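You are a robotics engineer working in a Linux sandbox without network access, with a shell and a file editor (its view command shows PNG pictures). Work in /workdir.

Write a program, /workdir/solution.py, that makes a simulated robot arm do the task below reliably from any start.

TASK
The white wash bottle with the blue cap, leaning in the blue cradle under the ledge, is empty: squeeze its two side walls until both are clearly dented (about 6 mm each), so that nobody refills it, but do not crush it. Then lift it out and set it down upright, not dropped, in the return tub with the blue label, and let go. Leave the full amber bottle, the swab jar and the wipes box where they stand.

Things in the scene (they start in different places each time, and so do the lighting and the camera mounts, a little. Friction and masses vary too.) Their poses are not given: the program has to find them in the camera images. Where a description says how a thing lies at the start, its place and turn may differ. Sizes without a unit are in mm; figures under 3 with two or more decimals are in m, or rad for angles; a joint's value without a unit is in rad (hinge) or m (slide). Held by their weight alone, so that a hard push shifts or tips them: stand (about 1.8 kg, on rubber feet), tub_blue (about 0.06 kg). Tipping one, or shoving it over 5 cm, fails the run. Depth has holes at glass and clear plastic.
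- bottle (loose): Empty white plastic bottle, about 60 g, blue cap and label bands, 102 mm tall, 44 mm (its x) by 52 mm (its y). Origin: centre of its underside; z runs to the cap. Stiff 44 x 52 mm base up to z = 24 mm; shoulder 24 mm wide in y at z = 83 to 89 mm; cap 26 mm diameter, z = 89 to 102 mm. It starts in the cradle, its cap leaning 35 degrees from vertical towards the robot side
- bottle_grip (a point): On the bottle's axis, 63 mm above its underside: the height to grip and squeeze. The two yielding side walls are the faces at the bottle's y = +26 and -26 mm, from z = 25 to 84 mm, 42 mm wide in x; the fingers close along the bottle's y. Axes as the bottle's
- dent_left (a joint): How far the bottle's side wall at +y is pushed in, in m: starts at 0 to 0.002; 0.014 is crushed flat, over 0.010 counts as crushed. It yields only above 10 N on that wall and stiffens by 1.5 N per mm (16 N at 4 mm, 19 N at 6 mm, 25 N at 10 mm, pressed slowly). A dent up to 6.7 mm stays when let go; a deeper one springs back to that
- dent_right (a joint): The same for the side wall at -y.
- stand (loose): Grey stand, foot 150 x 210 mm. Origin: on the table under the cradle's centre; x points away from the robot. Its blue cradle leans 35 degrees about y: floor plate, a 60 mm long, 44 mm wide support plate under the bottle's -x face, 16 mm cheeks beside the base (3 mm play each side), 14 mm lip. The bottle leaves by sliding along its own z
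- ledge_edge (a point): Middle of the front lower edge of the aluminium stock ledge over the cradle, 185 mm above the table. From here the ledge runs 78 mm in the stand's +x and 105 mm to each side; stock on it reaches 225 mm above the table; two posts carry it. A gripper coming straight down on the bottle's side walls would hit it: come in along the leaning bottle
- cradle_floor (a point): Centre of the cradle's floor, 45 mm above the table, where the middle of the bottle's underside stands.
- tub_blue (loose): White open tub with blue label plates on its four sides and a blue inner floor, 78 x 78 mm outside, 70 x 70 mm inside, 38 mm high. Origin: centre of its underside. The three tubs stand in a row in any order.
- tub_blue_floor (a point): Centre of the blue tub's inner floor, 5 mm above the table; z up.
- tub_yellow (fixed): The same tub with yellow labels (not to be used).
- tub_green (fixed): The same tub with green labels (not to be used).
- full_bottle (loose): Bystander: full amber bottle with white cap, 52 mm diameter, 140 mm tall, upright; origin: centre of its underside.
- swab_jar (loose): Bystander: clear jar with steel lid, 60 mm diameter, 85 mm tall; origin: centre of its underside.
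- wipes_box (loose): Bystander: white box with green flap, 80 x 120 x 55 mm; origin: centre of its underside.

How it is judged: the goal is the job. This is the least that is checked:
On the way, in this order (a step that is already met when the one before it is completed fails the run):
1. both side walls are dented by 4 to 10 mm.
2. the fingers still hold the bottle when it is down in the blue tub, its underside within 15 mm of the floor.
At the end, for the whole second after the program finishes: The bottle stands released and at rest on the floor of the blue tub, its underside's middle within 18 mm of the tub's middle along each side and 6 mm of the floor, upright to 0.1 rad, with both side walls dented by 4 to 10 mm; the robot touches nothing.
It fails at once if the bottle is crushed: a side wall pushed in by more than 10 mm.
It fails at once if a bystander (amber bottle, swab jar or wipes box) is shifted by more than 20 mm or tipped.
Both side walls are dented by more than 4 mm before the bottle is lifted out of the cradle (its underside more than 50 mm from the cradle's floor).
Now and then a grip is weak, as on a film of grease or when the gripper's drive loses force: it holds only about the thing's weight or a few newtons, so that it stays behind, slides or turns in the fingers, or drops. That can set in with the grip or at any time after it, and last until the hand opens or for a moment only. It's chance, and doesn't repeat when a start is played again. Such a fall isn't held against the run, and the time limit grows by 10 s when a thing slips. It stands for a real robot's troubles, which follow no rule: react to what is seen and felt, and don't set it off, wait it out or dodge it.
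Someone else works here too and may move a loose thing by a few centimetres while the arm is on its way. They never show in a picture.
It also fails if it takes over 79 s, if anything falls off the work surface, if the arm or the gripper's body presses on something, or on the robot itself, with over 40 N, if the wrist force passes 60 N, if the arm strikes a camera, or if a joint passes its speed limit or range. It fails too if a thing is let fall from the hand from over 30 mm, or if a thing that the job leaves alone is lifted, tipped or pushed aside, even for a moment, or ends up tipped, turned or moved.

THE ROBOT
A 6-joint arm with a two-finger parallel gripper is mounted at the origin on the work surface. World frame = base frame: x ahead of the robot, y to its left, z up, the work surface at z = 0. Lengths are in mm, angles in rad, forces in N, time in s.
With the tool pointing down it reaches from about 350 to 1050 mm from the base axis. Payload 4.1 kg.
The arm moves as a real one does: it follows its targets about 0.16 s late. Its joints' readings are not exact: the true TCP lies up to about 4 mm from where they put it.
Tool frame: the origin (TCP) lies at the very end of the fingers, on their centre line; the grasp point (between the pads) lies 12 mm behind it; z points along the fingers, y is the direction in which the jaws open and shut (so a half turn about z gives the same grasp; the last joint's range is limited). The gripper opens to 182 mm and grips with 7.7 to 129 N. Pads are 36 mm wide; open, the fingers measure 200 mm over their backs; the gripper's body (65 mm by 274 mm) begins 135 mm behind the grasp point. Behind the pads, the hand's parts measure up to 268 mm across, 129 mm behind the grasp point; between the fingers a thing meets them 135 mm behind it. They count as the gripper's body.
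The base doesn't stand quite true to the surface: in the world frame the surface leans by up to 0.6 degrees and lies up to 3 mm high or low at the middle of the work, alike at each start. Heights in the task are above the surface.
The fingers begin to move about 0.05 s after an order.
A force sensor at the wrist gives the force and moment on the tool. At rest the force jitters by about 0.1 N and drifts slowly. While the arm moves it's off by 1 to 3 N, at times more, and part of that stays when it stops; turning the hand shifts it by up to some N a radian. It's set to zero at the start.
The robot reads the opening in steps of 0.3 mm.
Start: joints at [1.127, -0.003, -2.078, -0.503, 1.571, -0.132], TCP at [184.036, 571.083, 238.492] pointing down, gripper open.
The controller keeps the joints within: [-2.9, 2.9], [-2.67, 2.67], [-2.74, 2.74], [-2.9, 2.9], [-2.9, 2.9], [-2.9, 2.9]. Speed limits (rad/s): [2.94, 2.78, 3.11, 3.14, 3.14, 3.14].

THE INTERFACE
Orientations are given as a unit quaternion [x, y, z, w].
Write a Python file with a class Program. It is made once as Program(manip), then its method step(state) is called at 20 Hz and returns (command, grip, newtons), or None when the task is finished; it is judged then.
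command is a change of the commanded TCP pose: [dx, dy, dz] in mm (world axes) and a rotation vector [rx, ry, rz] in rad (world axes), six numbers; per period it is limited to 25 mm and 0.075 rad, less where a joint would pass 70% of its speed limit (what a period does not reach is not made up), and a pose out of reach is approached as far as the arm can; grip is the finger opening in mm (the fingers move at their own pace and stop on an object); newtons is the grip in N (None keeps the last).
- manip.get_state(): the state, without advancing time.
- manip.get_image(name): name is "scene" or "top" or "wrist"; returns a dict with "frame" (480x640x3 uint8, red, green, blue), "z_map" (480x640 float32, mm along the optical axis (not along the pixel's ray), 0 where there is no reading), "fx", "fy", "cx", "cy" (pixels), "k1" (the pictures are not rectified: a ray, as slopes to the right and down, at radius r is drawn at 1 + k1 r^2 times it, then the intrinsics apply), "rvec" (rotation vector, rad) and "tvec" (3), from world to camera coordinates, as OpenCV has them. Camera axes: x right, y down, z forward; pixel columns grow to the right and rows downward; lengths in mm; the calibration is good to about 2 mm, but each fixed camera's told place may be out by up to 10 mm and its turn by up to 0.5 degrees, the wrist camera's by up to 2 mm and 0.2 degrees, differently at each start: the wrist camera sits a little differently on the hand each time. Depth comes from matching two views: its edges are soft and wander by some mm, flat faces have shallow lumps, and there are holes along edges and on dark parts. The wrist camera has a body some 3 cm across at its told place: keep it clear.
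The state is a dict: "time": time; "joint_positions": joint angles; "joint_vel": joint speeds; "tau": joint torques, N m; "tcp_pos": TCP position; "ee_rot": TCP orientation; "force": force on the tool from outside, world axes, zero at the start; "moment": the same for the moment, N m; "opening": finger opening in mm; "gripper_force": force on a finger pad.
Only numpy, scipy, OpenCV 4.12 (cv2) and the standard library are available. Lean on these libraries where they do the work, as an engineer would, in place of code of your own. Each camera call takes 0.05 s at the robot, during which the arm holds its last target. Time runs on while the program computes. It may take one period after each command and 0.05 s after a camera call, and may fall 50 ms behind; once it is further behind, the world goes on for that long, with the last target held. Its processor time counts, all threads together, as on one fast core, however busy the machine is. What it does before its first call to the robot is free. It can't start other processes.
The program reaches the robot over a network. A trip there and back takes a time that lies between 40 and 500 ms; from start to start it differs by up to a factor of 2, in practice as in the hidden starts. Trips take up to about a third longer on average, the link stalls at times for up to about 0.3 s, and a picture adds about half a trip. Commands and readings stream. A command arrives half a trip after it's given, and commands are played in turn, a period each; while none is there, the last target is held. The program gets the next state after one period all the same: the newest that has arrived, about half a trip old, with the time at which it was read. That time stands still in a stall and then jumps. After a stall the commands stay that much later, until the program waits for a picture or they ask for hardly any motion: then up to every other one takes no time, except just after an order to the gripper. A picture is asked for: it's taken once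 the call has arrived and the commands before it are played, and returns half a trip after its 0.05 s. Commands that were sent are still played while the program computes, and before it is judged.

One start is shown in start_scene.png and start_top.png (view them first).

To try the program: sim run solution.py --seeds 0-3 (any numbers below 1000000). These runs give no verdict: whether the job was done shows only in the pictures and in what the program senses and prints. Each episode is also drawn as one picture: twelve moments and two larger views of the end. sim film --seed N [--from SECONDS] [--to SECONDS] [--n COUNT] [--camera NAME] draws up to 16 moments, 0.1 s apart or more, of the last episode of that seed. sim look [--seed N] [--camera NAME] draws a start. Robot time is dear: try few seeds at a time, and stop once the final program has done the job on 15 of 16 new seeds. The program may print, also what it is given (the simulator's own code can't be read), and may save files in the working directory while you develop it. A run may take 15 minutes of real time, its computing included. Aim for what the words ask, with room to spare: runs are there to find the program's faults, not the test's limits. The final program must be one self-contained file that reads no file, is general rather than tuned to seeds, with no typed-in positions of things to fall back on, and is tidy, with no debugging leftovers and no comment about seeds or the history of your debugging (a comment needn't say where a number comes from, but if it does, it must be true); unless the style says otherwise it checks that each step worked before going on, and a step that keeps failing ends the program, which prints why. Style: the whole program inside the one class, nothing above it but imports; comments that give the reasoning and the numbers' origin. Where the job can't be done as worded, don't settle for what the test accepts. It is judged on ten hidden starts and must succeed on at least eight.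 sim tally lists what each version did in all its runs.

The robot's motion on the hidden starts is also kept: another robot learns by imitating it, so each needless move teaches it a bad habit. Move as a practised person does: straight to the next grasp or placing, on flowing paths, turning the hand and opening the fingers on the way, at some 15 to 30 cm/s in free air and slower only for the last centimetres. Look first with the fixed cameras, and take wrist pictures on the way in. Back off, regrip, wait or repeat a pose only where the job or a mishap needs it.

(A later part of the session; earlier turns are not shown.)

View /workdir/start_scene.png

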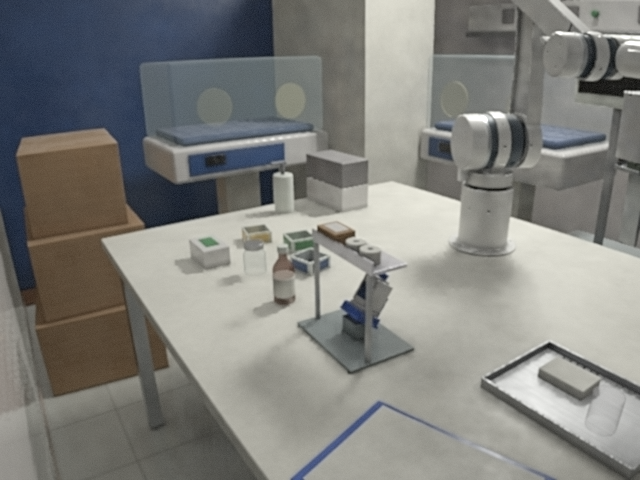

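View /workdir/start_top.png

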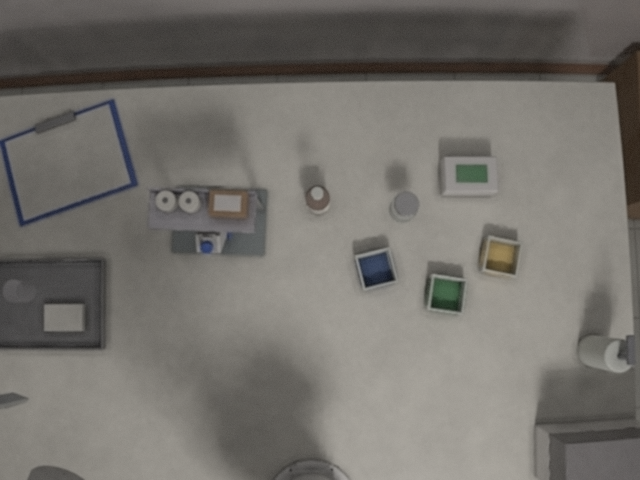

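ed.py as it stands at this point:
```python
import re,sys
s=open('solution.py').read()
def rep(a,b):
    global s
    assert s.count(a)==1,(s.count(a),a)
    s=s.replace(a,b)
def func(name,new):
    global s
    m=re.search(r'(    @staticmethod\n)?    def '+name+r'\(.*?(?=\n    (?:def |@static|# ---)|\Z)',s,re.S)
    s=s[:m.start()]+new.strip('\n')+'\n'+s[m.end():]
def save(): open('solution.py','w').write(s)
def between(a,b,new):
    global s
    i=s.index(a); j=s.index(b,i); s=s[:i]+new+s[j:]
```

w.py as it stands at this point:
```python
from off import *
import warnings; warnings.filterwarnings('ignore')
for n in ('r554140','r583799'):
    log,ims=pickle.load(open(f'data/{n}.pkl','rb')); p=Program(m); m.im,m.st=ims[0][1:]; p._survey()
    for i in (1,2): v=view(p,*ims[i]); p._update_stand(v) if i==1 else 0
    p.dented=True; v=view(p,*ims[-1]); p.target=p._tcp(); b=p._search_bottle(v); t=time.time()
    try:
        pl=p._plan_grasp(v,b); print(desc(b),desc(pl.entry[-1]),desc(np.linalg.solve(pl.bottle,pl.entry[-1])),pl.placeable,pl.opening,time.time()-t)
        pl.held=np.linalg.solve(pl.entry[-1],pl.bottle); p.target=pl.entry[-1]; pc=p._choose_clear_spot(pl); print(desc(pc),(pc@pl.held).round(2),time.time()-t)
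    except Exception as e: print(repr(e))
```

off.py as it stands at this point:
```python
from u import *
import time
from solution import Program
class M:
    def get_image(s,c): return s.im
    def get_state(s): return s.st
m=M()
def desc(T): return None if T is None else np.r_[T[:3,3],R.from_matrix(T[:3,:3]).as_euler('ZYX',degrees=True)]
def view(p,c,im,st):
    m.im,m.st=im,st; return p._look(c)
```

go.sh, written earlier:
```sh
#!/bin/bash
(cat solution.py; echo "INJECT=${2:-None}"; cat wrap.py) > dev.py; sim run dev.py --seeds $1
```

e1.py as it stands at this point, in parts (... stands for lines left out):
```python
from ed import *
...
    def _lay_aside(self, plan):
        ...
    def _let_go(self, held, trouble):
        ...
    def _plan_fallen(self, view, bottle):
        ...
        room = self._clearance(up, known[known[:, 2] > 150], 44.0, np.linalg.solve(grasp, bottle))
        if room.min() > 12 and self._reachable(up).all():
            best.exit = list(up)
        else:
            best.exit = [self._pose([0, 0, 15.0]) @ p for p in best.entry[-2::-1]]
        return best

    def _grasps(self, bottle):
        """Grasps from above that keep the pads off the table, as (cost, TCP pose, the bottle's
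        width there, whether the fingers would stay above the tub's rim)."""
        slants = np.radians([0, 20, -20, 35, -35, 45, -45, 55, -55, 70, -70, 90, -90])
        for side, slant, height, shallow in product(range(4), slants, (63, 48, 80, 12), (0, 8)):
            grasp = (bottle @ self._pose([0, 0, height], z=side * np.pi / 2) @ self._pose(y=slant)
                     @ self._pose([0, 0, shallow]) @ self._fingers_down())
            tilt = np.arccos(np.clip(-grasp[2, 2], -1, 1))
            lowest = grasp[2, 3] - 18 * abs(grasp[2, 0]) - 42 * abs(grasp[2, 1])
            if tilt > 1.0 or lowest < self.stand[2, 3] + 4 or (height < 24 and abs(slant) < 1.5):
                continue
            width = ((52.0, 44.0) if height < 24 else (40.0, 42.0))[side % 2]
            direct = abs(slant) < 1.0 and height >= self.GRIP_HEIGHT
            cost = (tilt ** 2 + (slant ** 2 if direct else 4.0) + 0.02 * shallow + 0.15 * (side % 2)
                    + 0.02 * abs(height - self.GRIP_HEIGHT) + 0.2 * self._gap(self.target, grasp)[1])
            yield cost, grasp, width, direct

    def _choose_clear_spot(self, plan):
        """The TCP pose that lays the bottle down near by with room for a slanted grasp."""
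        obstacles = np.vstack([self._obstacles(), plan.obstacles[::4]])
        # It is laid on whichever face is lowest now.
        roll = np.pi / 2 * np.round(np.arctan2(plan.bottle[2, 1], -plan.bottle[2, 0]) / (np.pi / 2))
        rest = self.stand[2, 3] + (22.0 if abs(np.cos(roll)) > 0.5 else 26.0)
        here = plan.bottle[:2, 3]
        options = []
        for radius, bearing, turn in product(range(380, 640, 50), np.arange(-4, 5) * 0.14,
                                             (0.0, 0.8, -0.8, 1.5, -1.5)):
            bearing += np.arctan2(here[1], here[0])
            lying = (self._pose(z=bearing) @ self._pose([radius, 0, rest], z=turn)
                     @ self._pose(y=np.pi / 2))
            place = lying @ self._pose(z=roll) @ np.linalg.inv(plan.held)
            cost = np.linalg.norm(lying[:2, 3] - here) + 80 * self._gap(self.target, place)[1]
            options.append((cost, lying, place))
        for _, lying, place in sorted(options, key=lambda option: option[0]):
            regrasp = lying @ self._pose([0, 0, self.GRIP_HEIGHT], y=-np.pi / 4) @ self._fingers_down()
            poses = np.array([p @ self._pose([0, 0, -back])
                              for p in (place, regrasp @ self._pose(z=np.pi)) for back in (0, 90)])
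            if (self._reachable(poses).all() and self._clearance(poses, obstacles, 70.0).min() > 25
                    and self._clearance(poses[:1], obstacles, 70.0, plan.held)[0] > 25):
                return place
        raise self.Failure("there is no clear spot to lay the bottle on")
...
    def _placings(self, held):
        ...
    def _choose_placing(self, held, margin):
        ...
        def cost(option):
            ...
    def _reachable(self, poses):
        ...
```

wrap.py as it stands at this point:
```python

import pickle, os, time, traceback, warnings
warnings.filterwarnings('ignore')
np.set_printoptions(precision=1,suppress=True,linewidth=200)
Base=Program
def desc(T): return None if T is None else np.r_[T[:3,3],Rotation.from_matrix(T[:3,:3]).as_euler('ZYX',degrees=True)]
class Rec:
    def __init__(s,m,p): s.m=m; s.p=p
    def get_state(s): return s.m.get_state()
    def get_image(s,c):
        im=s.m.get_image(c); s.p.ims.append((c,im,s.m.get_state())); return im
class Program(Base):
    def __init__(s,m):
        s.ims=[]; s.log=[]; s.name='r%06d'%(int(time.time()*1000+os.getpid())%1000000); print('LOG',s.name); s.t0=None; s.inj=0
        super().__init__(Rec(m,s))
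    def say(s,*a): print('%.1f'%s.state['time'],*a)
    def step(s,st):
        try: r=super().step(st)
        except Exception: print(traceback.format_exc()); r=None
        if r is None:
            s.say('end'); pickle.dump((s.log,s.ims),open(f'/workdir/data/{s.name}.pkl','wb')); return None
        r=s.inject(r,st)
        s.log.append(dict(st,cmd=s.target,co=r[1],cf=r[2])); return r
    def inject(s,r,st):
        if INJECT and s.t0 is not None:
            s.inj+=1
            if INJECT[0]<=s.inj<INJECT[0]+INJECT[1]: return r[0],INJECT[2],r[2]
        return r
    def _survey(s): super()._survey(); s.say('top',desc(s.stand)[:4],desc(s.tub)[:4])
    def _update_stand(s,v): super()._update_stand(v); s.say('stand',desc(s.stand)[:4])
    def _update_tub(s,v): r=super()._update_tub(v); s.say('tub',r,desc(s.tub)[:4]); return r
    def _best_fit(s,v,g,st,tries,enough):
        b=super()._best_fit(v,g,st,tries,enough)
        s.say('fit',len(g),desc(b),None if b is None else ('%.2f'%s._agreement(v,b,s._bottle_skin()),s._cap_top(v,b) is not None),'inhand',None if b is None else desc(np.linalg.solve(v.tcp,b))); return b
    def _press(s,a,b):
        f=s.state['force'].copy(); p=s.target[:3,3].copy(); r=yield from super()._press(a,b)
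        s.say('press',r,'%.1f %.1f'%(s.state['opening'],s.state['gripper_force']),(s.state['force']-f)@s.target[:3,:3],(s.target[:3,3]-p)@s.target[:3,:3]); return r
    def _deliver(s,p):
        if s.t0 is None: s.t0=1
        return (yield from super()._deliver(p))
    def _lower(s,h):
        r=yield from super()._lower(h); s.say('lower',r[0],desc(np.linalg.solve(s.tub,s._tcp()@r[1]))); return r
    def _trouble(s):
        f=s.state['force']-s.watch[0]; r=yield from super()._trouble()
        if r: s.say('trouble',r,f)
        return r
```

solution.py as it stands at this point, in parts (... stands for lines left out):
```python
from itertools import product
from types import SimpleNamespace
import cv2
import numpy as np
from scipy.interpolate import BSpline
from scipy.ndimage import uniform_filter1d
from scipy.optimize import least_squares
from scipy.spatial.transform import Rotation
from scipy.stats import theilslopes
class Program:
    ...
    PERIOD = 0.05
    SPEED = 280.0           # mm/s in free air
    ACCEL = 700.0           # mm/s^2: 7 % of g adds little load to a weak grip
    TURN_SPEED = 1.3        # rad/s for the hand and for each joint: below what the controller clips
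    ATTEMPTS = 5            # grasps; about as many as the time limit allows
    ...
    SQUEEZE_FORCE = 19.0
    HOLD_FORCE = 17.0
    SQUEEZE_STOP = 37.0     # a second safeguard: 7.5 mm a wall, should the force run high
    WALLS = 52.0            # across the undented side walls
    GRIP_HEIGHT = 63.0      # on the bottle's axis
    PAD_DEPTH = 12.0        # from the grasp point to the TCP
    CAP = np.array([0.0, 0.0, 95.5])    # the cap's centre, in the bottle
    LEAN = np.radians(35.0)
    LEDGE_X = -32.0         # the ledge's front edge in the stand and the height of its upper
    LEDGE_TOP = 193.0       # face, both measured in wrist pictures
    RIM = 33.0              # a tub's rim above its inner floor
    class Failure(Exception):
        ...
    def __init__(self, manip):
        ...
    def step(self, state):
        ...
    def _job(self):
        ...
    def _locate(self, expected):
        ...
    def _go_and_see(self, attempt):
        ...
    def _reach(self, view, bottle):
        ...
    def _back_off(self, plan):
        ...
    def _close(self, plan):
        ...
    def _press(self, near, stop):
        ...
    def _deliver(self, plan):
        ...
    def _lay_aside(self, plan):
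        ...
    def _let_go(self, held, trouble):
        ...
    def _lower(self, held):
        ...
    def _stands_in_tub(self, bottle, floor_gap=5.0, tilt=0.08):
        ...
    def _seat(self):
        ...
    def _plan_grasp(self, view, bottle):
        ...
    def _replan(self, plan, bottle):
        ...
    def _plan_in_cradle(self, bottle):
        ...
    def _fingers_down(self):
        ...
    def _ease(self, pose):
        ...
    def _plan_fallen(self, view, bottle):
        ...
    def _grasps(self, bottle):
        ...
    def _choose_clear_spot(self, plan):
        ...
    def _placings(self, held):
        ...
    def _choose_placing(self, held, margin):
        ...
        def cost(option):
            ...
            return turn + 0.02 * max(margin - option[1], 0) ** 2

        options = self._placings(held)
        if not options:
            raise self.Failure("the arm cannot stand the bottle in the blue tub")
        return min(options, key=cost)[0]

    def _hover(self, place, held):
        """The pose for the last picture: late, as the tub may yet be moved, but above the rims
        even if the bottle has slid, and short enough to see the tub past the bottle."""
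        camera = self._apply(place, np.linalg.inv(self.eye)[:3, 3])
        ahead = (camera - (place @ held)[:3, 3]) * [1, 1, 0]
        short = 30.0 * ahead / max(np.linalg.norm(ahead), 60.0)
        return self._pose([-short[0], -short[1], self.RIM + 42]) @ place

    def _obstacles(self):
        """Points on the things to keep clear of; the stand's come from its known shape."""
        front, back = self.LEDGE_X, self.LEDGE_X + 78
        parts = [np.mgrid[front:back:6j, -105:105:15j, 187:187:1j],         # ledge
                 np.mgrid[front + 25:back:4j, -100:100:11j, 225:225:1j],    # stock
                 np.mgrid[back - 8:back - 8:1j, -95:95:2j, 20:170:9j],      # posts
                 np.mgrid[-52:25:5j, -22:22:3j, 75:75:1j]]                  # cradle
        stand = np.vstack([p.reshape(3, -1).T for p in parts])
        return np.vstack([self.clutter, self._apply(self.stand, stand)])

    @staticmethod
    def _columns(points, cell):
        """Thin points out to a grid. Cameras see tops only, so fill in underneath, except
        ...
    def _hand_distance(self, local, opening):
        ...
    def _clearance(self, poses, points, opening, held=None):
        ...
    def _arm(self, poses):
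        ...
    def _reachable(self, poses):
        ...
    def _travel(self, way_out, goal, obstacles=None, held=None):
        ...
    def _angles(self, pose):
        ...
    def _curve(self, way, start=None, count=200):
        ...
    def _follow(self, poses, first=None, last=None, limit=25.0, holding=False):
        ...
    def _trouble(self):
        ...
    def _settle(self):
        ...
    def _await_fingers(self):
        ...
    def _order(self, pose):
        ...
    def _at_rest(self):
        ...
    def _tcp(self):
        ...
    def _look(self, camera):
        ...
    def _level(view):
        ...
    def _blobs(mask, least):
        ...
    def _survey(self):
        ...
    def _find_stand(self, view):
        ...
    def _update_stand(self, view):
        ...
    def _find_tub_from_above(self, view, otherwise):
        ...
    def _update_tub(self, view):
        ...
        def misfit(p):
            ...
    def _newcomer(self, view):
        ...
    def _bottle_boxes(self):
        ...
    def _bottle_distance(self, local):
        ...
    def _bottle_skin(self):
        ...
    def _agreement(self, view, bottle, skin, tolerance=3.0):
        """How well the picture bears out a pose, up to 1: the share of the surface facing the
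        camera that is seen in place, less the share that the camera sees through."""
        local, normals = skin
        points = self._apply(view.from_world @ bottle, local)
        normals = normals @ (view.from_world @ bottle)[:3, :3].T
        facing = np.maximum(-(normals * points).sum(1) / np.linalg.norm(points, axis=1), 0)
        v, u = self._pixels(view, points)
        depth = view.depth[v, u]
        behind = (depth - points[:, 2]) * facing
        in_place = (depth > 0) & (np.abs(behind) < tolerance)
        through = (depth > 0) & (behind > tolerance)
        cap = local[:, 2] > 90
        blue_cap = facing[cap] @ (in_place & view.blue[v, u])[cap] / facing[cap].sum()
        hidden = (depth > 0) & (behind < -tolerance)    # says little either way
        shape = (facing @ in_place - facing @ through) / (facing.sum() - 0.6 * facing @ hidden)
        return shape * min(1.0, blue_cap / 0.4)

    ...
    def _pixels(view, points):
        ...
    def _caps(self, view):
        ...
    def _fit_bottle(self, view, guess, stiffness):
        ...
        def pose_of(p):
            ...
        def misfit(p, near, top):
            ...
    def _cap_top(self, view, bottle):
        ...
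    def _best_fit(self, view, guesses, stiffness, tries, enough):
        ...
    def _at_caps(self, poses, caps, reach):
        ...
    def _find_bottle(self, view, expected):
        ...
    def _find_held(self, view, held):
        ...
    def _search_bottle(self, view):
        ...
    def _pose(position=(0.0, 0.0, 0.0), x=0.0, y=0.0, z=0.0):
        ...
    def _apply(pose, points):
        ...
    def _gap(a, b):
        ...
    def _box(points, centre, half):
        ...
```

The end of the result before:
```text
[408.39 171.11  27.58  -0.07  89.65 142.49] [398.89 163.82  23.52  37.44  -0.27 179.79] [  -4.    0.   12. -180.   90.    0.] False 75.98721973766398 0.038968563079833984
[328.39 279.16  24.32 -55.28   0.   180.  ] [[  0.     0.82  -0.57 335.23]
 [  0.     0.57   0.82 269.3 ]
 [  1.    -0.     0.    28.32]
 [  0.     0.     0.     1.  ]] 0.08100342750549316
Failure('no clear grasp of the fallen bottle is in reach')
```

```bash
cd /workdir; cat > e1.py <<'E'
from ed import *
rep("(place, regrasp @ self._pose(z=np.pi))","(place, regrasp)")
func('_grasps','''
    def _grasps(self, bottle):
        """Grasps from above that keep the pads off the table, as (cost, TCP pose, the bottle's
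        width there, whether the fingers would stay above the tub's rim)."""
        slants = np.radians([0, 20, -20, 35, -35, 45, -45, 55, -55, 70, -70, 90, -90])
        # (height on the bottle, slant from its axis, spin about the fingers, widths in y and x):
        # across the body, across the base, and from end to end.
        holds = [(height, slant, 0.0, (40.0, 42.0)) for height in (63, 48, 80) for slant in slants]
        holds += [(8, slant, 0.0, (52.0, 44.0)) for slant in slants[-2:]]
        holds += [(51, np.pi / 2, spin, (102.0, 102.0)) for spin in slants[-2:]]
        for (height, slant, spin, widths), side, shallow in product(holds, range(4), (0, 8)):
            grasp = (bottle @ self._pose([0, 0, height], z=side * np.pi / 2) @ self._pose(y=slant)
                     @ self._pose([0, 0, shallow], z=spin) @ self._fingers_down())
            width = widths[side % 2]
            tilt = np.arccos(np.clip(-grasp[2, 2], -1, 1))
            lowest = grasp[2, 3] - 18 * abs(grasp[2, 0]) - (width / 2 + 22) * abs(grasp[2, 1])
            if tilt < 1.0 and lowest > self.stand[2, 3] + 4:
                direct = abs(slant) < 1.0 and height >= self.GRIP_HEIGHT
                cost = (tilt ** 2 + (slant ** 2 if direct else 4.0) + 0.02 * shallow
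                        + 0.15 * (side % 2) + 0.02 * abs(height - self.GRIP_HEIGHT)
                        + 0.2 * self._gap(self.target, grasp)[1])
                yield cost, grasp, width, direct
''')
rep('''            if (self._reachable(poses).all() and self._clearance(poses, obstacles, 70.0).min() > 25
                    and self._clearance(poses[:1], obstacles, 70.0, plan.held)[0] > 25):''','''            if (self._reachable(poses).all()
                    and self._clearance(poses[:2], obstacles, plan.opening, plan.held).min() > 25
                    and self._clearance(poses[2:], obstacles, 66.0).min() > 25):''')
save()
E
python3 e1.py;OMP_NUM_THREADS=1 python3 w.py
python3 - <<'E'
s=open('wrap.py').read()
s=s.replace("    def _lower(s,h):","""    def _plan_fallen(s,v,b):
        pickle.dump((s.log,s.ims),open(f'/workdir/data/{s.name}.pkl','wb'))
        p=super()._plan_fallen(v,b); s.say('fallen',desc(np.linalg.solve(p.bottle,p.entry[-1])),'tilt %.0f'%np.degrees(np.arccos(-p.entry[-1][2,2])),p.placeable,p.width,p.opening); return p
    def _lower(s,h):""")
open('wrap.py','w').write(s)
E
(./go.sh 12 "(24,6,60)"; ./go.sh 13 "(34,6,60)"; ./go.sh 14 "(44,6,60)") | grep -v "^1 run"
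```

```text
[408.39 171.11  27.58  -0.07  89.65 142.49] [402.11 166.25  15.54  37.44  -0.27 179.79] [ -12.    0.    8. -180.   90.    0.] False 71.59514657412153 0.04099845886230469
[330.67 275.88  16.32 -55.28   0.   180.  ] [[  0.     0.82  -0.57 335.23]
 [  0.     0.57   0.82 269.3 ]
 [  1.    -0.     0.    28.32]
 [  0.     0.     0.     1.  ]] 0.08031964302062988
[549.25 -37.87  32.16  89.09  -0.19  95.11] [ 599.68  -38.64   23.63   89.09   -0.19 -174.89] [ -0.   4.  51. 180.   0.  90.] False 126.25095574871258 0.03315305709838867
[ 380.52 -202.4    27.66   61.99    0.    180.  ] [[  -0.47    0.      0.88  335.49]
 [  -0.88    0.     -0.47 -178.45]
 [  -0.     -1.      0.     31.66]
 [   0.      0.      0.      1.  ]] 0.14023709297180176
seed 12: ran (33.12 s, 2.24 s of it while the program computed)
  peaks (forces smoothed over 0.04 s; joint_speed as a share of its limit): {'wrist_N': 7.08, 'joint_speed': 0.42}
  printed:
    LOG r706151
    0.2 top [549.1 192.7  -0.5   1.4] [602.6  12.3   5.    0.7]
    3.0 stand [544.7 184.8   6.3   0.7]
    3.0 fit 2 [542.1 185.6  50.9   0.7 -34.    0.3] ('0.87', True) inhand [  24.3    5.9  125.8    0.7   12.7 -179.7]
    4.9 fit 3 [542.8 185.8  51.2   0.4 -35.3   0.4] ('0.85', False) inhand [   4.4    0.    51.9    0.2    8.2 -179.7]
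    7.0 press True 39.2 19.0 [-0.3 -0.1 -6.1] [0. 0. 0.]
    9.0 trouble lost [ 3.9 -0.5 -4.3]
    The bottle slipped from the fingers.
    9.9 stand [544.7 184.8   6.3   0.7]
    9.9 fit 2 None None inhand None
    9.9 fit 0 None None inhand None
    The bottle is not in the wrist picture: looking from above.
    12.6 fit 2 None None inhand None
    12.6 fit 96 [407.5 173.   27.6 -35.8  88.8 108.5] ('0.79', False) inhand [ 42.  -96.6 181.8  43.7 -88.7 -69.1]
    12.6 fallen [  -4.    0.    8. -180.   90.    0.] tilt 1 False 52.0 77.26591480020163
    14.3 fit 2 None None inhand None
    14.8 stand [544.7 184.8   6.3   0.7]
    14.8 fit 3 None None inhand None
    14.8 fit 96 None None inhand None
    The bottle is not in the wrist picture: looking from above.
    17.4 fit 4 [ 409.5  169.4   28.    75.6   89.6 -139.5] ('0.62', False) inhand [ 88.3  -4.  182.7 -63.8 -89.6  50.7]
    17.4 fallen [  -4.   -0.    8. -180.   90.    0.] tilt 0 False 52.0 76.9900456267966
    19.0 fit 2 None None inhand None
    19.4 stand [544.7 184.8   6.3   0.7]
    19.4 fit 3 None None inhand None
    19.4 fit 96 None None inhand None
    The bottle is not in the wrist picture: looking from above.
    22.0 fit 4 [411.  168.4  27.8 -83.9  89.8  62.2] ('0.55', False) inhand [  93.2   -5.8  182.9  119.1  -89.7 -131.5]
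    22.0 fallen [  -4.    0.    8. -180.   90.    0.] tilt 0 False 52.0 78.0
    23.8 fit 2 None None inhand None
    24.2 stand [544.7 184.8   6.3   0.7]
    24.2 fit 3 None None inhand None
    24.2 fit 60 None None inhand None
    The bottle is not in the wrist picture: looking from above.
    26.8 fit 4 [411.7 168.7  28.1 -12.9  89.6 133.5] ('0.59', False) inhand [ 90.5  -2.7 182.5  34.4 -89.7 -46. ]
    26.8 fallen [  -4.   -0.    8. -180.   90.    0.] tilt 0 False 52.0 78.0
    28.4 fit 2 None None inhand None
    28.9 stand [544.7 184.8   6.3   0.7]
    28.9 fit 3 None None inhand None
    28.9 fit 96 None None inhand None
    The bottle is not in the wrist picture: looking from above.
    31.6 fit 4 [411.2 166.6  28.1   3.2  89.4 150.3] ('0.58', False) inhand [ 89.1  -2.3 182.6   2.8 -89.5 -13.9]
    Stopped: the bottle is not in the tub after 5 attempts.
    31.6 end
seed 12 drawn, picture: /workdir/pics/film_24_12.png
seed 13: ran (34.15 s, 0.77 s of it while the program computed)
  peaks (forces smoothed over 0.04 s; joint_speed as a share of its limit): {'wrist_N': 5.33, 'joint_speed': 0.42}; upsets: ['tub_blue was moved 32 mm at 9.8 s']
  printed:
    LOG r736515
    0.3 top [641.8 317.8  -1.5  -1.8] [ 525.8 -179.7    5.     6.6]
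    2.9 stand [629.  309.7   6.4  -1. ]
    2.9 fit 3 [629.3 310.9  52.4  -0.3 -35.7   0.1] ('0.98', True) inhand [  -4.6    6.5  122.5   -1.     0.8 -179. ]
    4.9 fit 2 [628.5 310.   51.6  -0.1 -35.1  -0.4] ('0.99', True) inhand [  -2.9    0.9   52.1   -0.7    0.  -179.9]
    7.2 press True 39.2 19.0 [-0.1  0.  -5.4] [0. 0. 0.]
    9.7 trouble lost [ 6.1 -0.3 -2.6]
    The bottle slipped from the fingers.
    10.7 fit 2 None None inhand None
    10.7 fit 96 [573.5 147.   26.8 102.9  89.7 116.8] ('0.93', False) inhand [  75.6 -212.8  138.8 -165.3  -87.7    3.8]
    10.7 fallen [ -4.  -0.  51. -90.   0.  90.] tilt 0 False 102.0 125.34577063335415
    12.7 fit 3 [ 574.   155.    26.7 -143.9  -89.9  -51.5] ('0.85', False) inhand [  14.1  -51.4   88.6  -77.    89.2 -166.5]
    14.8 fit 3 [571.  152.7  26.7 -96.  -89.4 -98.9] ('0.96', False) inhand [ -3.8 -53.3  -3.3 156.1  89.5  66.5]
    16.0 press True 102.0 17.0 [ 0.   0.1 -0.2] [0. 0. 0.]
    The bottle cannot be stood up from where it lies: moving it to a clear spot.
    20.9 fit 4 [ 629.6   77.5   26.6  -67.8  -89.7 -105.1] ('0.98', False) inhand [ -4.8 -46.8  73.  159.9  89.3  70.3]
    20.9 fallen [ -2.8  -0.   60.2 180.  -45.  180. ] tilt 45 True 40.0 66.0
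    23.3 fit 3 [ 630.5   74.8   24.2  -26.5  -89.2 -145.9] ('0.87', False) inhand [ -43.3   -3.6  134.6 -178.    46.9 -179. ]
    25.7 fit 3 [630.6  73.   24.3  49.7 -89.1 139. ] ('0.75', True) inhand [ -44.5    2.2   41.2 -178.5   45.1 -177.9]
    26.9 press True 39.2 16.9 [-2.9 -0.6 -3.2] [0. 0. 0.]
    30.4 fit 21 [ 517.6 -155.2   91.1  -83.8   -1.9   -1.7] ('0.83', True) inhand [ -45.4    2.7   40.8 -178.6   45.6 -177.9]
    30.4 tub False [ 525.8 -179.7    5.     6.6]
    The blue tub is not under the hand: looking from above.
    31.4 fit 22 [ 516.9 -151.1   79.9  -83.5   -0.3   -0.2] ('0.82', True) inhand [ -45.5    2.2   40.8 -178.3   45.6 -178.1]
    31.4 tub False [ 525.8 -179.7    5.     6.6]
    The blue tub is not under the hand: looking from above.
    32.3 fit 22 [ 515.9 -151.3   80.2  -83.5   -0.3   -0.3] ('0.80', True) inhand [ -45.9    2.    40.7 -178.3   46.  -178.1]
    32.3 tub False [ 525.8 -179.7    5.     6.6]
    The blue tub is not under the hand: looking from above.
    Stopped: the bottle cannot be lowered into the blue tub.
    32.8 end
seed 13 drawn, picture: /workdir/pics/film_25_13.png
seed 14: ran (38.37 s, 0.89 s of it while the program computed)
  peaks (forces smoothed over 0.04 s; joint_speed as a share of its limit): {'wrist_N': 6.02, 'joint_speed': 0.42}
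  printed:
    LOG r764872
    0.3 top [568.  137.7  -0.5  -7.6] [601.2 -97.    5.   77.4]
    3.1 stand [564.  131.2   5.6  -7.4]
    3.1 fit 3 [563.4 130.1  51.9  -7.5 -35.9   0.2] ('0.89', True) inhand [  23.7    6.8  127.     0.    12.6 -179.5]
    5.1 fit 3 [561.3 128.6  50.2  -7.6 -34.6  -0.9] ('0.89', True) inhand [  1.7   2.2  52.3   0.1   5.5 179. ]
    7.3 press True 39.2 19.0 [-0.9  0.7 -5. ] [0. 0. 0.]
    10.3 trouble lost [ 3.  -0.2 -2.9]
    The bottle slipped from the fingers.
    11.6 fit 2 None None inhand None
    11.6 fit 36 [549.7 -54.   32.4 106.1  -0.8  95.4] ('0.66', False) inhand [ 66.6 -51.1 107.  -28.8   5.1 -88. ]
    11.6 fallen [ -0.   4.  51. 180.   0.  90.] tilt 6 False 102.0 125.2419246933274
    13.1 fit 2 [547.4 -45.5  32.2 -77.   -0.  -95.2] ('0.95', False) inhand [  13.9  -48.5   92.5 -178.4   -0.    90.2]
    15.4 fit 3 [546.4 -44.5  31.8 -77.9   0.2 -95.4] ('0.91', False) inhand [   0.8  -52.1   -2.6 -179.1   -0.3   89.8]
    16.6 press True 102.0 17.0 [ 0.1 -0.3 -0.8] [0. 0. 0.]
    The bottle cannot be stood up from where it lies: moving it to a clear spot.
    22.3 fit 3 [ 347.4 -257.8   31.7  -80.5    0.3  -95.1] ('0.98', False) inhand [  -2.6  -46.4   69.9 -179.7   -0.4   84.8]
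    22.3 fallen [  0.    3.3  60.7 -90.   55.  180. ] tilt 40 True 42.0 68.0
    27.0 fit 2 [ 348.7 -254.2   30.5  -82.7   -0.2  -95.5] ('0.81', False) inhand [ 48.    7.  122.8 -85.1  -0.3 123.7]
    28.8 fit 2 [ 348.1 -252.1   30.2  -83.7   -0.7  -95.4] ('0.80', False) inhand [ 51.4   1.8  33.5 -89.   -0.2 125.2]
    30.0 press True 42.9 16.7 [0.1 0.  0.1] [0. 0. 0.]
    33.2 fit 18 [606.3 -74.6  86.8 -12.7   0.9  -1.6] ('0.82', False) inhand [ 52.    1.9  33.6 -89.   -0.1 125.1]
    33.2 tub True [ 603.3 -111.5    7.4   76.1]
    35.1 trouble bump [-0.9 -0.4  7.3]
    35.1 lower None [ -0.3  -0.5  -0.6 -90.1  -0.   -0.1]
    36.9 fit 3 [ 608.9 -114.2    5.9  -14.2   -0.6   -0.3] ('0.80', False) inhand [ 54.6  -4.4 106.1 -89.4   0.5 124.9]
    Done: the dented bottle stands in the blue tub.
    36.9 end
seed 14 drawn, picture: /workdir/pics/film_26_14.png
```

```bash
cd /workdir; cat > w.py <<'E'
from off import *
T=[]
for n,I in (('r706151',(5,6,9)),('r736515',(-6,-7,-8)),('r764872',(-2,-3,-4))):
    log,ims=pickle.load(open(f'data/{n}.pkl','rb')); T.append(np.hstack([cv2.convertScaleAbs(ims[i][1]['frame'][...,::-1],alpha=1.3) for i in I]))
cv2.imwrite('pics/a.png',np.vstack(T))
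E
python3 w.py
```

View /workdir/pics/a.png

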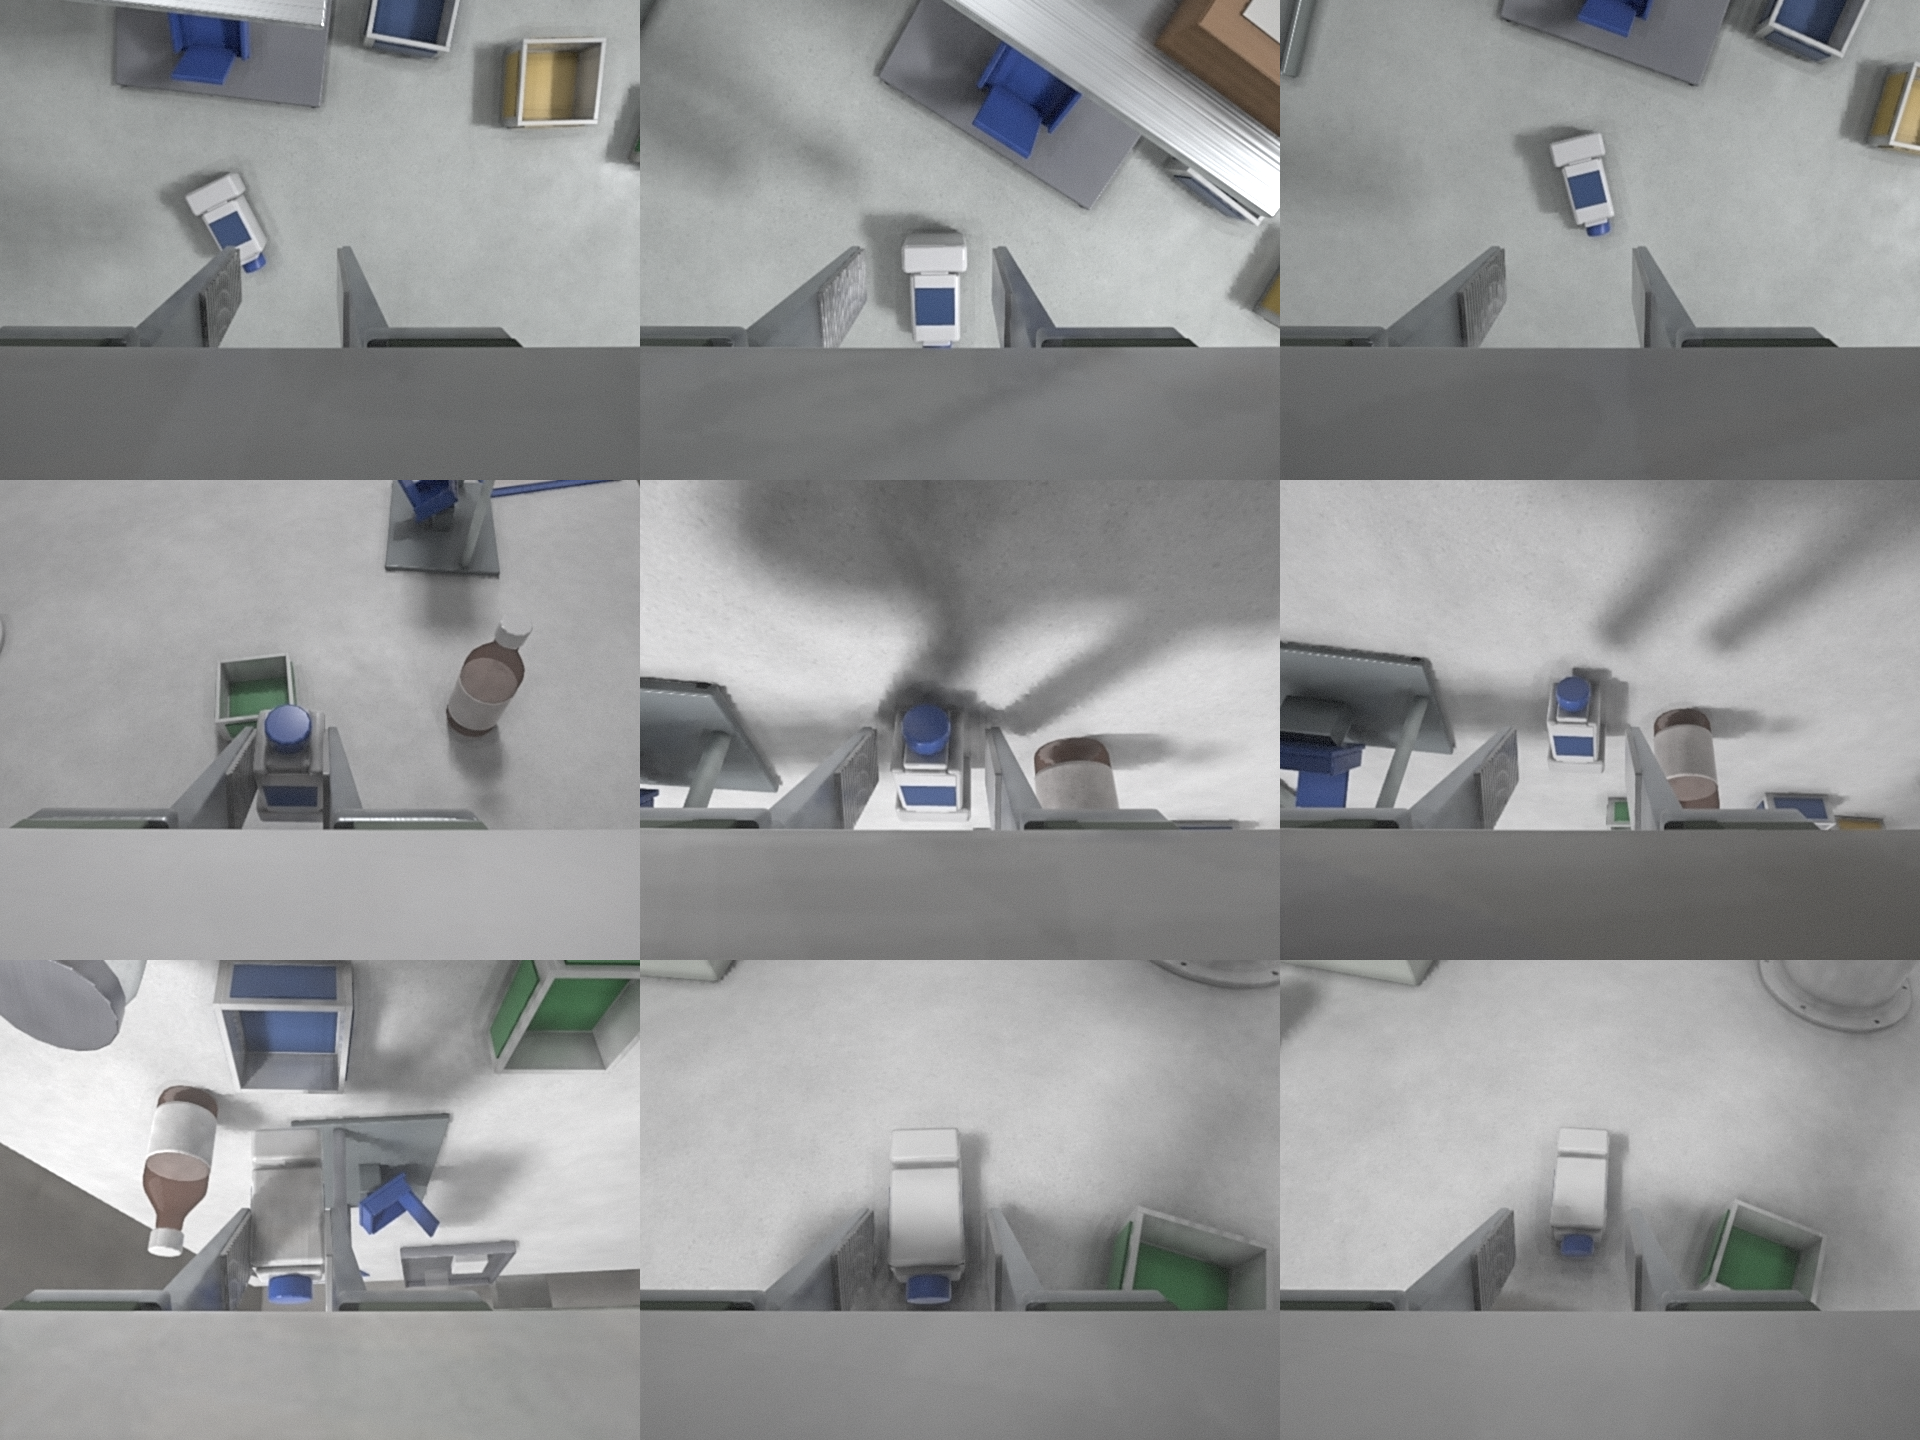

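```bash
cd /workdir; cat > e1.py <<'E'
from ed import *
func('_hover','''
    def _hover(self, place, held):
        """The pose for the last picture: late, as the tub may yet be moved, but above the rims
        even if the bottle has slid, and short enough to see the tub past the bottle."""
        above = self._pose([0, 0, self.RIM + 42]) @ place
        to_camera = self.eye @ np.linalg.inv(above)
        corners = self._apply(self.eye @ held, list(product((-22, 22), (-26, 26), (0, 90))))
        # The hand and its load fill the picture's lower part; the tub's middle should be
        # drawn 0.06 rad (some 20 mm) above them.
        slope = (corners[:, 1] / corners[:, 2]).min() - 0.06
        sight = np.array([0, 1, -slope])
        ahead = place[:3, 0] * [1, 1, 0] / np.hypot(*place[:2, 0])
        rim = self._apply(to_camera @ self.tub, [0, 0, self.RIM])
        short = -(sight @ rim) / (sight @ to_camera[:3, :3] @ ahead)
        return self._pose(-np.clip(short, 0, 220) * ahead) @ above
''')
rep('''        cap = local[:, 2] > 90
        blue_cap = facing[cap] @ (in_place & view.blue[v, u])[cap] / facing[cap].sum()
''','''        # The cap must be blue wherever the hand does not cover it.
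        cap = facing * ((local[:, 2] > 90) & ~view.hand[v, u])
        blue_cap = (cap @ (view.blue[v, u] & (np.abs(behind) < 2 * tolerance)) + 2) / (cap.sum() + 2)
''')
save()
E
python3 e1.py; (./go.sh 12 "(24,6,60)"; ./go.sh 13 "(34,6,60)"; ./go.sh 15-16 "(52,6,60)";./go.sh 17-18 "(16,6,60)") | grep -v "^. run\|drawn"
```

```text
seed 12: ran (51.58 s, 1.49 s of it while the program computed)
  peaks (forces smoothed over 0.04 s; joint_speed as a share of its limit): {'wrist_N': 15.39, 'joint_speed': 0.45}
  printed:
    LOG r832696
    0.2 top [549.1 192.7  -0.5   1.4] [602.6  12.3   5.    0.7]
    3.0 stand [544.7 186.2   6.3   0.7]
    3.0 fit 3 [542.6 185.8  51.2   1.  -34.3   0.1] ('0.88', True) inhand [  24.9    5.8  125.6    0.4   13.  -179.7]
    4.9 fit 3 [542.5 185.2  51.2   0.5 -35.2   0.2] ('0.86', False) inhand [   3.9    0.7   51.8    0.2    8.  -179.9]
    7.0 press True 39.2 19.0 [-0.2 -0.1 -6.1] [0. 0. 0.]
    9.0 trouble lost [ 3.8 -0.5 -4.3]
    The bottle slipped from the fingers.
    9.9 stand [544.7 186.2   6.3   0.7]
    9.9 fit 2 None None inhand None
    9.9 fit 0 None None inhand None
    The bottle is not in the wrist picture: looking from above.
    12.6 fit 2 None None inhand None
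    12.6 fit 60 None None inhand None
    The bottle is not in the wrist picture: looking from above.
    14.8 fit 2 None None inhand None
    14.8 fit 96 [426.2 154.1  28.2 -54.6  89.1 124.4] ('0.62', False) inhand [ 37.9  14.  223.   82.7 -89.1 -62.1]
    14.8 fallen [  -4.    0.    8. -180.   90.    0.] tilt 1 False 52.0 78.0
    16.5 fit 3 [ 425.7  153.    27.5  139.7  -89.5 -139.4] ('0.65', False) inhand [  7.9   0.   92.9 100.6  89.5 -80.4]
    18.5 fit 2 [ 425.8  153.1   27.3 -179.7  -88.9 -178.7] ('0.57', False) inhand [  7.5   0.3  -2.6 146.4  89.4 -32.3]
    19.7 press True 52.3 16.9 [0.3 0.2 0.4] [0. 0. 0.]
    The bottle cannot be stood up from where it lies: moving it to a clear spot.
    23.4 trouble bump [-1.8 -0.5 13. ]
    25.1 fit 3 [ 345.2  251.4   28.  -177.9  -89.3  119.6] ('0.67', False) inhand [  7.5   3.3  74.7 135.7  89.  -42.9]
    25.1 fallen [-12.   0.  51.  90.   0. -90.] tilt 1 False 102.0 128.0
    27.0 fit 3 [ 351.5  254.    27.8 -139.4  -88.8   80.6] ('0.83', False) inhand [   3.9   50.2   85.   128.6   89.6 -137.6]
    29.1 fit 3 [ 348.9  257.2   27.3 -138.9  -89.    79.8] ('0.99', False) inhand [ -1.3  47.  -10.3   1.8  89.7  91.5]
    30.6 fit 3 [ 348.5  257.5   27.3 -145.2  -89.2   86. ] ('0.97', False) inhand [  0.1  50.9 -11.9 -19.9  89.6  69.7]
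    31.8 press True 102.0 17.0 [ 0.1  0.2 -0.1] [0. 0. 0.]
    The bottle cannot be stood up from where it lies: moving it to a clear spot.
    37.1 stand [544.7 186.2   6.3   0.7]
    37.1 fit 4 [ 404.3  147.7   27.4 -165.7  -89.1   92.3] ('0.84', False) inhand [   5.4   53.4   60.2 -167.3   89.1  -77.5]
    37.1 fallen [ -2.8  -0.   60.2 180.  -45.  180. ] tilt 45 True 40.0 66.0
    39.4 fit 2 [ 402.3  152.9   25.6 -161.3  -88.7   89.3] ('0.84', False) inhand [ -36.9    2.7  127.2  177.3   46.7 -177.9]
    41.5 fit 2 [401.9 152.8  25.9 159.  -88.5 128.9] ('0.89', True) inhand [-44.5  -0.9  41.2 179.8  46.  179.7]
    42.6 press True 38.9 16.9 [-0.5 -0.  -0.8] [0. 0. 0.]
    45.8 fit 22 [ 597.9 -134.1   81.5  -88.9   -1.1   -0.2] ('0.88', True) inhand [-45.   -0.3  40.9 179.8  45.8 179.7]
    45.8 tub True [603.7   2.6   7.6  -0.2]
    48.3 trouble bump [-1.8  0.3  9.9]
    48.3 lower None [  1.7   0.9   0.2 -90.1   0.2   0.2]
    50.1 fit 4 [604.7   2.9   7.3 -90.6  -0.6   0.3] ('0.95', True) inhand [ -50.7   -1.3  112.2 -179.5   46.9 -179.7]
    Done: the dented bottle stands in the blue tub.
    50.1 end
seed 13: ran (40.28 s, 0.98 s of it while the program computed)
  peaks (forces smoothed over 0.04 s; joint_speed as a share of its limit): {'wrist_N': 5.81, 'joint_speed': 0.42}; upsets: ['tub_blue was moved 32 mm at 9.8 s']
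  printed:
    LOG r870905
    0.3 top [641.8 317.8  -1.5  -1.8] [ 525.8 -179.7    5.     6.6]
    2.9 stand [629.  309.7   6.4  -1. ]
    2.9 fit 3 [629.3 310.9  52.4  -0.3 -35.7   0.1] ('0.98', True) inhand [  -4.6    6.5  122.5   -1.     0.8 -179. ]
    4.9 fit 2 [628.6 308.4  51.7  -1.2 -35.4  -0.7] ('0.97', True) inhand [ -2.7   2.5  52.1   0.2   0.3 179.2]
    7.1 press True 39.2 19.0 [ 0.   0.2 -5.3] [0. 0. 0.]
    9.6 trouble lost [ 4.5  0.6 -3. ]
    The bottle slipped from the fingers.
    10.5 fit 2 None None inhand None
    10.5 fit 132 [ 547.6  140.4   27.2  -98.7   89.2 -120.5] ('0.91', False) inhand [  49.6 -192.4  142.3  158.2  -87.1    4.9]
    10.5 fallen [-12.   0.   8.   0. -90.   0.] tilt 1 False 52.0 78.0
    12.4 fit 3 [548.9 139.4  27.3  81.  -89.8 121.7] ('0.68', False) inhand [ -4.6  -0.7  81.  153.8  89.5 155. ]
    14.4 fit 3 [ 547.6  137.4   26.7 -160.1  -89.8    4.4] ('0.70', False) inhand [-10.5   1.6 -10.6 148.6  89.7 150.3]
    15.7 press True 52.3 17.0 [-0.  -0.2  0.1] [0. 0. 0.]
    The bottle cannot be stood up from where it lies: moving it to a clear spot.
    21.2 fit 4 [ 420.   108.3   27.4   50.   -89.8 -128.8] ('0.69', False) inhand [ -8.8   8.9  63.7 106.8  89.8 109.4]
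    21.2 fallen [ -2.8  -0.   60.2 180.  -45.  180. ] tilt 45 True 40.0 66.0
    22.9 fit 3 [418.9 111.2  25.8 148.1 -89.2 134.6] ('0.74', False) inhand [ -43.4   -2.9  130.6 -179.2   47.2 -177.8]
    25.1 fit 3 [419.5 111.1  25.8 137.6 -89.2 145.8] ('0.74', True) inhand [ -44.4    0.1   41.6  179.8   45.2 -179.5]
    26.3 press True 39.4 16.8 [-3.2 -0.8 -3.6] [0. 0. 0.]
    29.8 fit 18 [ 539.  -322.5   82.4  -83.1   -2.1   -0.4] ('0.81', True) inhand [ -45.9    2.8   40.6  179.8   46.2 -179.6]
    29.8 tub False [ 525.8 -179.7    5.     6.6]
    The blue tub is not under the hand: looking from above.
    34.3 fit 22 [491.1 -66.2  85.   99.4  -1.4   1.3] ('0.81', True) inhand [ -45.5    2.7   40.9  180.    45.7 -179.6]
    34.3 tub True [ 500.2 -208.3    9.3    7.8]
    37.0 fit 22 [ 501.4 -208.7    8.5   97.8    0.5   -0.3] ('0.92', True) inhand [ -45.3    2.    41.3  180.    45.3 -180. ]
    37.0 lower None [ 1.1 -0.6 -0.7 90.   0.5 -0.3]
    38.8 fit 4 [ 506.6 -208.     8.3   98.6    0.6   -1.8] ('0.90', True) inhand [-47.9   2.5 115.7 178.5  44.8 178.3]
    Done: the dented bottle stands in the blue tub.
    38.8 end
seed 15: ran (36.37 s, 0.95 s of it while the program computed)
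  peaks (forces smoothed over 0.04 s; joint_speed as a share of its limit): {'wrist_N': 5.68, 'joint_speed': 0.44}
  printed:
    LOG r903446
    0.2 top [611.9 347.9  -0.3 -21.5] [554.5 -64.1   5.    9.1]
    2.6 stand [605.7 352.8   6.4 -21.6]
    2.6 fit 3 [605.3 353.1  52.4 -21.3 -35.4   0.1] ('0.96', True) inhand [ -4.5   2.8 128.1   0.1   0.4 179.9]
    4.5 fit 3 [604.7 353.5  51.8 -21.  -35.    0.1] ('0.99', True) inhand [  -2.5   -0.1   51.6   -0.5   -0.1 -179.5]
    6.8 press True 39.2 18.9 [ 0.3  0.5 -5.6] [0. 0. 0.]
    10.4 fit 9 None None inhand None
    The bottle slipped from the fingers.
    11.6 fit 2 None None inhand None
    11.6 fit 0 None None inhand None
    The bottle is not in the wrist picture: looking from above.
    13.7 fit 2 None None inhand None
    13.7 fit 36 [ 517.4  -11.4   33.3 -125.5   -0.4   95. ] ('0.76', False) inhand [ 88.5  56.9 177.6 130.5   0.4 -85.1]
    13.7 fallen [ 0. 12.  8. 90. 90.  0.] tilt 5 False 44.0 67.25204585152696
    15.4 fit 2 [517.4 -11.5  32.8  53.6   0.1 -95.2] ('0.85', False) inhand [ 16.7   8.5  81.2 -87.6  -0.1  89.1]
    17.2 fit 1 [516.9 -12.7  32.6  52.1  -0.2 -95.1] ('0.56', False) inhand [  8.4   1.1 -10.7 -88.5   0.2  90.2]
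    18.4 press True 44.4 17.0 [-0.1  0.2 -0.4] [0. 0. 0.]
    The bottle cannot be stood up from where it lies: moving it to a clear spot.
    23.5 fit 2 [414.5 112.6  32.6  12.   -0.6 -94.2] ('0.85', False) inhand [  5.8  -2.1  61.2 -89.8   0.9  86. ]
    23.5 fallen [ -0.    2.8  60.2 -90.   45.  180. ] tilt 49 True 42.0 68.0
    25.1 fit 2 [412.9 115.8  31.6  11.5  -0.5 -94.7] ('0.79', False) inhand [ 42.1  -1.9 129.9 -89.7  -0.3 132.9]
    27.1 fit 2 [413.8 115.6  32.   12.3  -1.  -94.8] ('0.89', False) inhand [ 44.8  -0.4  41.5 -90.2   0.9 135. ]
    28.2 press True 42.3 16.8 [-0.   0.2  0.2] [0. 0. 0.]
    31.1 fit 18 [550.5 -58.9  82.1   9.5   0.3  -2. ] ('0.88', False) inhand [ 45.1  -3.9  41.8 -90.2   0.9 135.1]
    31.1 tub True [562.1 -78.    7.3  15.2]
    33.1 fit 18 [562.4 -78.1   6.6  15.2  -0.   -0.4] ('0.82', False) inhand [ 45.2  -3.4  41.5 -90.2   0.9 134.9]
    33.1 lower None [ 0.2 -0.2 -0.7  0.  -0.  -0.4]
    34.9 fit 3 [561.7 -78.5   6.3  15.5   1.2  -0.6] ('0.81', False) inhand [ 46.   -3.6 114.  -89.5  -0.  134.5]
    Done: the dented bottle stands in the blue tub.
    34.9 end
seed 16: ran (24.55 s, 0.72 s of it while the program computed)
  peaks (forces smoothed over 0.04 s; joint_speed as a share of its limit): {'wrist_N': 6.29, 'joint_speed': 0.42}; upsets: ['tub_blue was moved 20 mm at 9.8 s']
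  printed:
    LOG r903428
    0.3 top [503.5 250.2  -1.   11.9] [ 481.5 -182.5    5.     5.5]
    2.9 stand [508.2 254.9   5.6  12. ]
    2.9 fit 3 [506.  253.7  50.4  12.1 -34.1  -0.2] ('0.84', True) inhand [  43.1   -4.   126.8   -0.    16.8 -179.9]
    4.9 fit 2 [505.7 254.9  50.   12.  -35.    0.1] ('0.76', False) inhand [   7.4   -0.7   51.6   -0.    11.9 -179.9]
    7.2 press True 39.2 19.0 [-0.8 -1.1 -6.1] [0. 0. 0.]
    10.9 fit 9 None None inhand None
    The bottle slipped from the fingers.
    12.2 fit 2 None None inhand None
    12.2 fit 82 [ 483.6  -99.8    2.8 -147.9    2.2   -0.3] ('0.91', True) inhand [  59.   -84.4  131.6  152.7  -12.9 -174.9]
    12.2 fallen [ -0.   0.  51.   0.   0. 180.] tilt 2 True 40.0 66.0
    13.8 fit 2 [ 481.7 -101.9    3.5   32.    -1.4   -1.2] ('0.91', True) inhand [ -2.3  -5.1 149.2  -0.9  -0.5 178.8]
    15.7 fit 3 [ 480.9 -103.1    3.6   31.6   -0.6   -1.7] ('0.90', True) inhand [ -2.1   0.6  52.    0.4  -0.9 179.5]
    16.8 press True 39.2 17.0 [ 0.3 -1.1 -6.1] [0. 0. 0.]
    18.9 fit 22 [ 446.3 -180.9   85.5    6.8    0.7   -0.2] ('0.77', True) inhand [ -2.6  -0.2  51.5   0.4  -1.5 179.7]
    18.9 tub True [ 512.2 -189.2    8.4   20.7]
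    21.4 fit 21 [ 513.7 -189.2    7.8   20.6   -0.6   -0.3] ('0.90', True) inhand [ -2.1   0.2  51.5   0.4  -1.  179.5]
    21.4 lower None [ 1.4 -0.6 -0.6 -0.1 -0.6 -0.3]
    23.1 fit 4 [ 513.8 -188.5    7.5   20.8   -1.    -1. ] ('0.91', True) inhand [  0.3   4.7 122.8   0.4  -0.5 178.6]
    Done: the dented bottle stands in the blue tub.
    23.1 end
seed 17: ran (31.27 s, 1.32 s of it while the program computed)
  peaks (forces smoothed over 0.04 s; joint_speed as a share of its limit): {'wrist_N': 11.74, 'joint_speed': 0.45}
  printed:
    LOG r942122
    0.3 top [520.3 142.7  -0.2 -17.2] [ 454.4 -309.7    5.     1.2]
    3.1 stand [526.2 136.7   6.4 -17.8]
    3.1 fit 2 [523.1 136.1  50.9 -17.  -33.7  -1.2] ('0.88', True) inhand [ 39.6   6.1 129.3  -0.1  14.4 178.9]
    5.1 fit 2 [523.7 137.   51.1 -17.6 -34.9  -0.3] ('0.76', False) inhand [  7.5   0.3  51.8  -0.2  11.8 179.7]
    7.4 press True 39.2 19.0 [-1.   0.3 -5.6] [0. 0. 0.]
    9.0 trouble lost [ 4.2 -0.1 -5.1]
    The bottle slipped from the fingers.
    10.0 stand [526.2 136.7   6.4 -17.8]
    10.0 fit 3 None None inhand None
    10.0 fit 82 None None inhand None
    The bottle is not in the wrist picture: looking from above.
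    12.4 fit 3 None None inhand None
    12.4 fit 82 [ 519.5  146.7   55.7 -148.5   31.5   20.7] ('0.66', True) inhand [ 224.1  -74.4  155.2  156.3  -31.4 -159.3]
    12.4 fallen [ -4.1   0.   51.7   0.   20.  180. ] tilt 22 True 40.0 59.63176157451271
    14.6 fit 3 None None inhand None
    15.0 stand [525.4 137.5   6.1 -17.7]
    15.0 fit 6 [521.2 138.   60.8 -18.1 -40.7   0.7] ('0.71', False) inhand [  20.4    9.8  135.6   43.1   19.2 -174. ]
    16.8 fit 3 [523.9 137.3  63.6 -17.  -43.8   0.7] ('0.76', False) inhand [  38.2    6.3  134.7    1.4   24.2 -178.8]
    20.5 fit 3 [526.7 135.9  67.3 -17.9 -48.8   1.3] ('0.64', False) inhand [   5.    11.3   48.2    0.8   19.4 -179.4]
    22.1 press True 41.0 16.4 [-2.6  1.8 -3.7] [ 0.   2.2 -0. ]
    25.9 fit 22 [ 442.1 -284.9   79.     0.9   -3.7    0. ] ('0.75', False) inhand [   9.7   -0.5   46.7    0.7   23.1 -179.7]
    25.9 tub True [ 471.6 -310.7    7.8    2.1]
    27.9 trouble bump [0.8 2.  7.9]
    27.9 lower None [ 7.5  2.7 -1.5  0.1  0.1 -0.2]
    29.8 fit 4 [ 484.3 -308.2    5.9    2.8   -3.7   -0.9] ('0.84', False) inhand [  8.8   3.3 126.7   0.2  27.  179.6]
    Done: the dented bottle stands in the blue tub.
    29.8 end
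seed 18: ran (13.31 s, 0.52 s of it while the program computed)
  peaks (forces smoothed over 0.04 s; joint_speed as a share of its limit): {'wrist_N': 5.6, 'joint_speed': 0.42}
  printed:
    LOG r942177
    0.2 top [493.1 172.   -0.8 -17.4] [545.3 -23.7   5.    7. ]
    2.9 stand [484.  168.    6.1 -17.4]
    2.9 fit 2 [481.4 169.5  50.8 -17.2 -34.2   0.6] ('0.77', True) inhand [  31.9    7.6  122.1   -0.    17.1 -179.4]
    4.9 fit 2 [481.  168.7  50.3 -17.1 -34.8   0.1] ('0.57', False) inhand [  13.4    0.7   50.9   -0.2   17.7 -179.9]
    7.1 press True 38.9 19.0 [-0.4  0.2 -1.3] [0. 0. 0.]
    8.6 trouble lost [ 1.9  2.4 -0.8]
    The bottle slipped from the fingers.
    9.3 stand [484.4 163.9   5.9 -17.3]
    9.3 fit 2 None None inhand None
    9.3 fit 0 None None inhand None
    The bottle is not in the wrist picture: looking from above.
    11.8 fit 4 [483.1 164.   61.9 -17.4 -44.3   1.3] ('0.66', False) inhand [ 191.3  -20.6  148.7   33.8   44.3 -178.8]
    Stopped: the arm cannot reach along the bottle in its cradle.
    11.8 end
```

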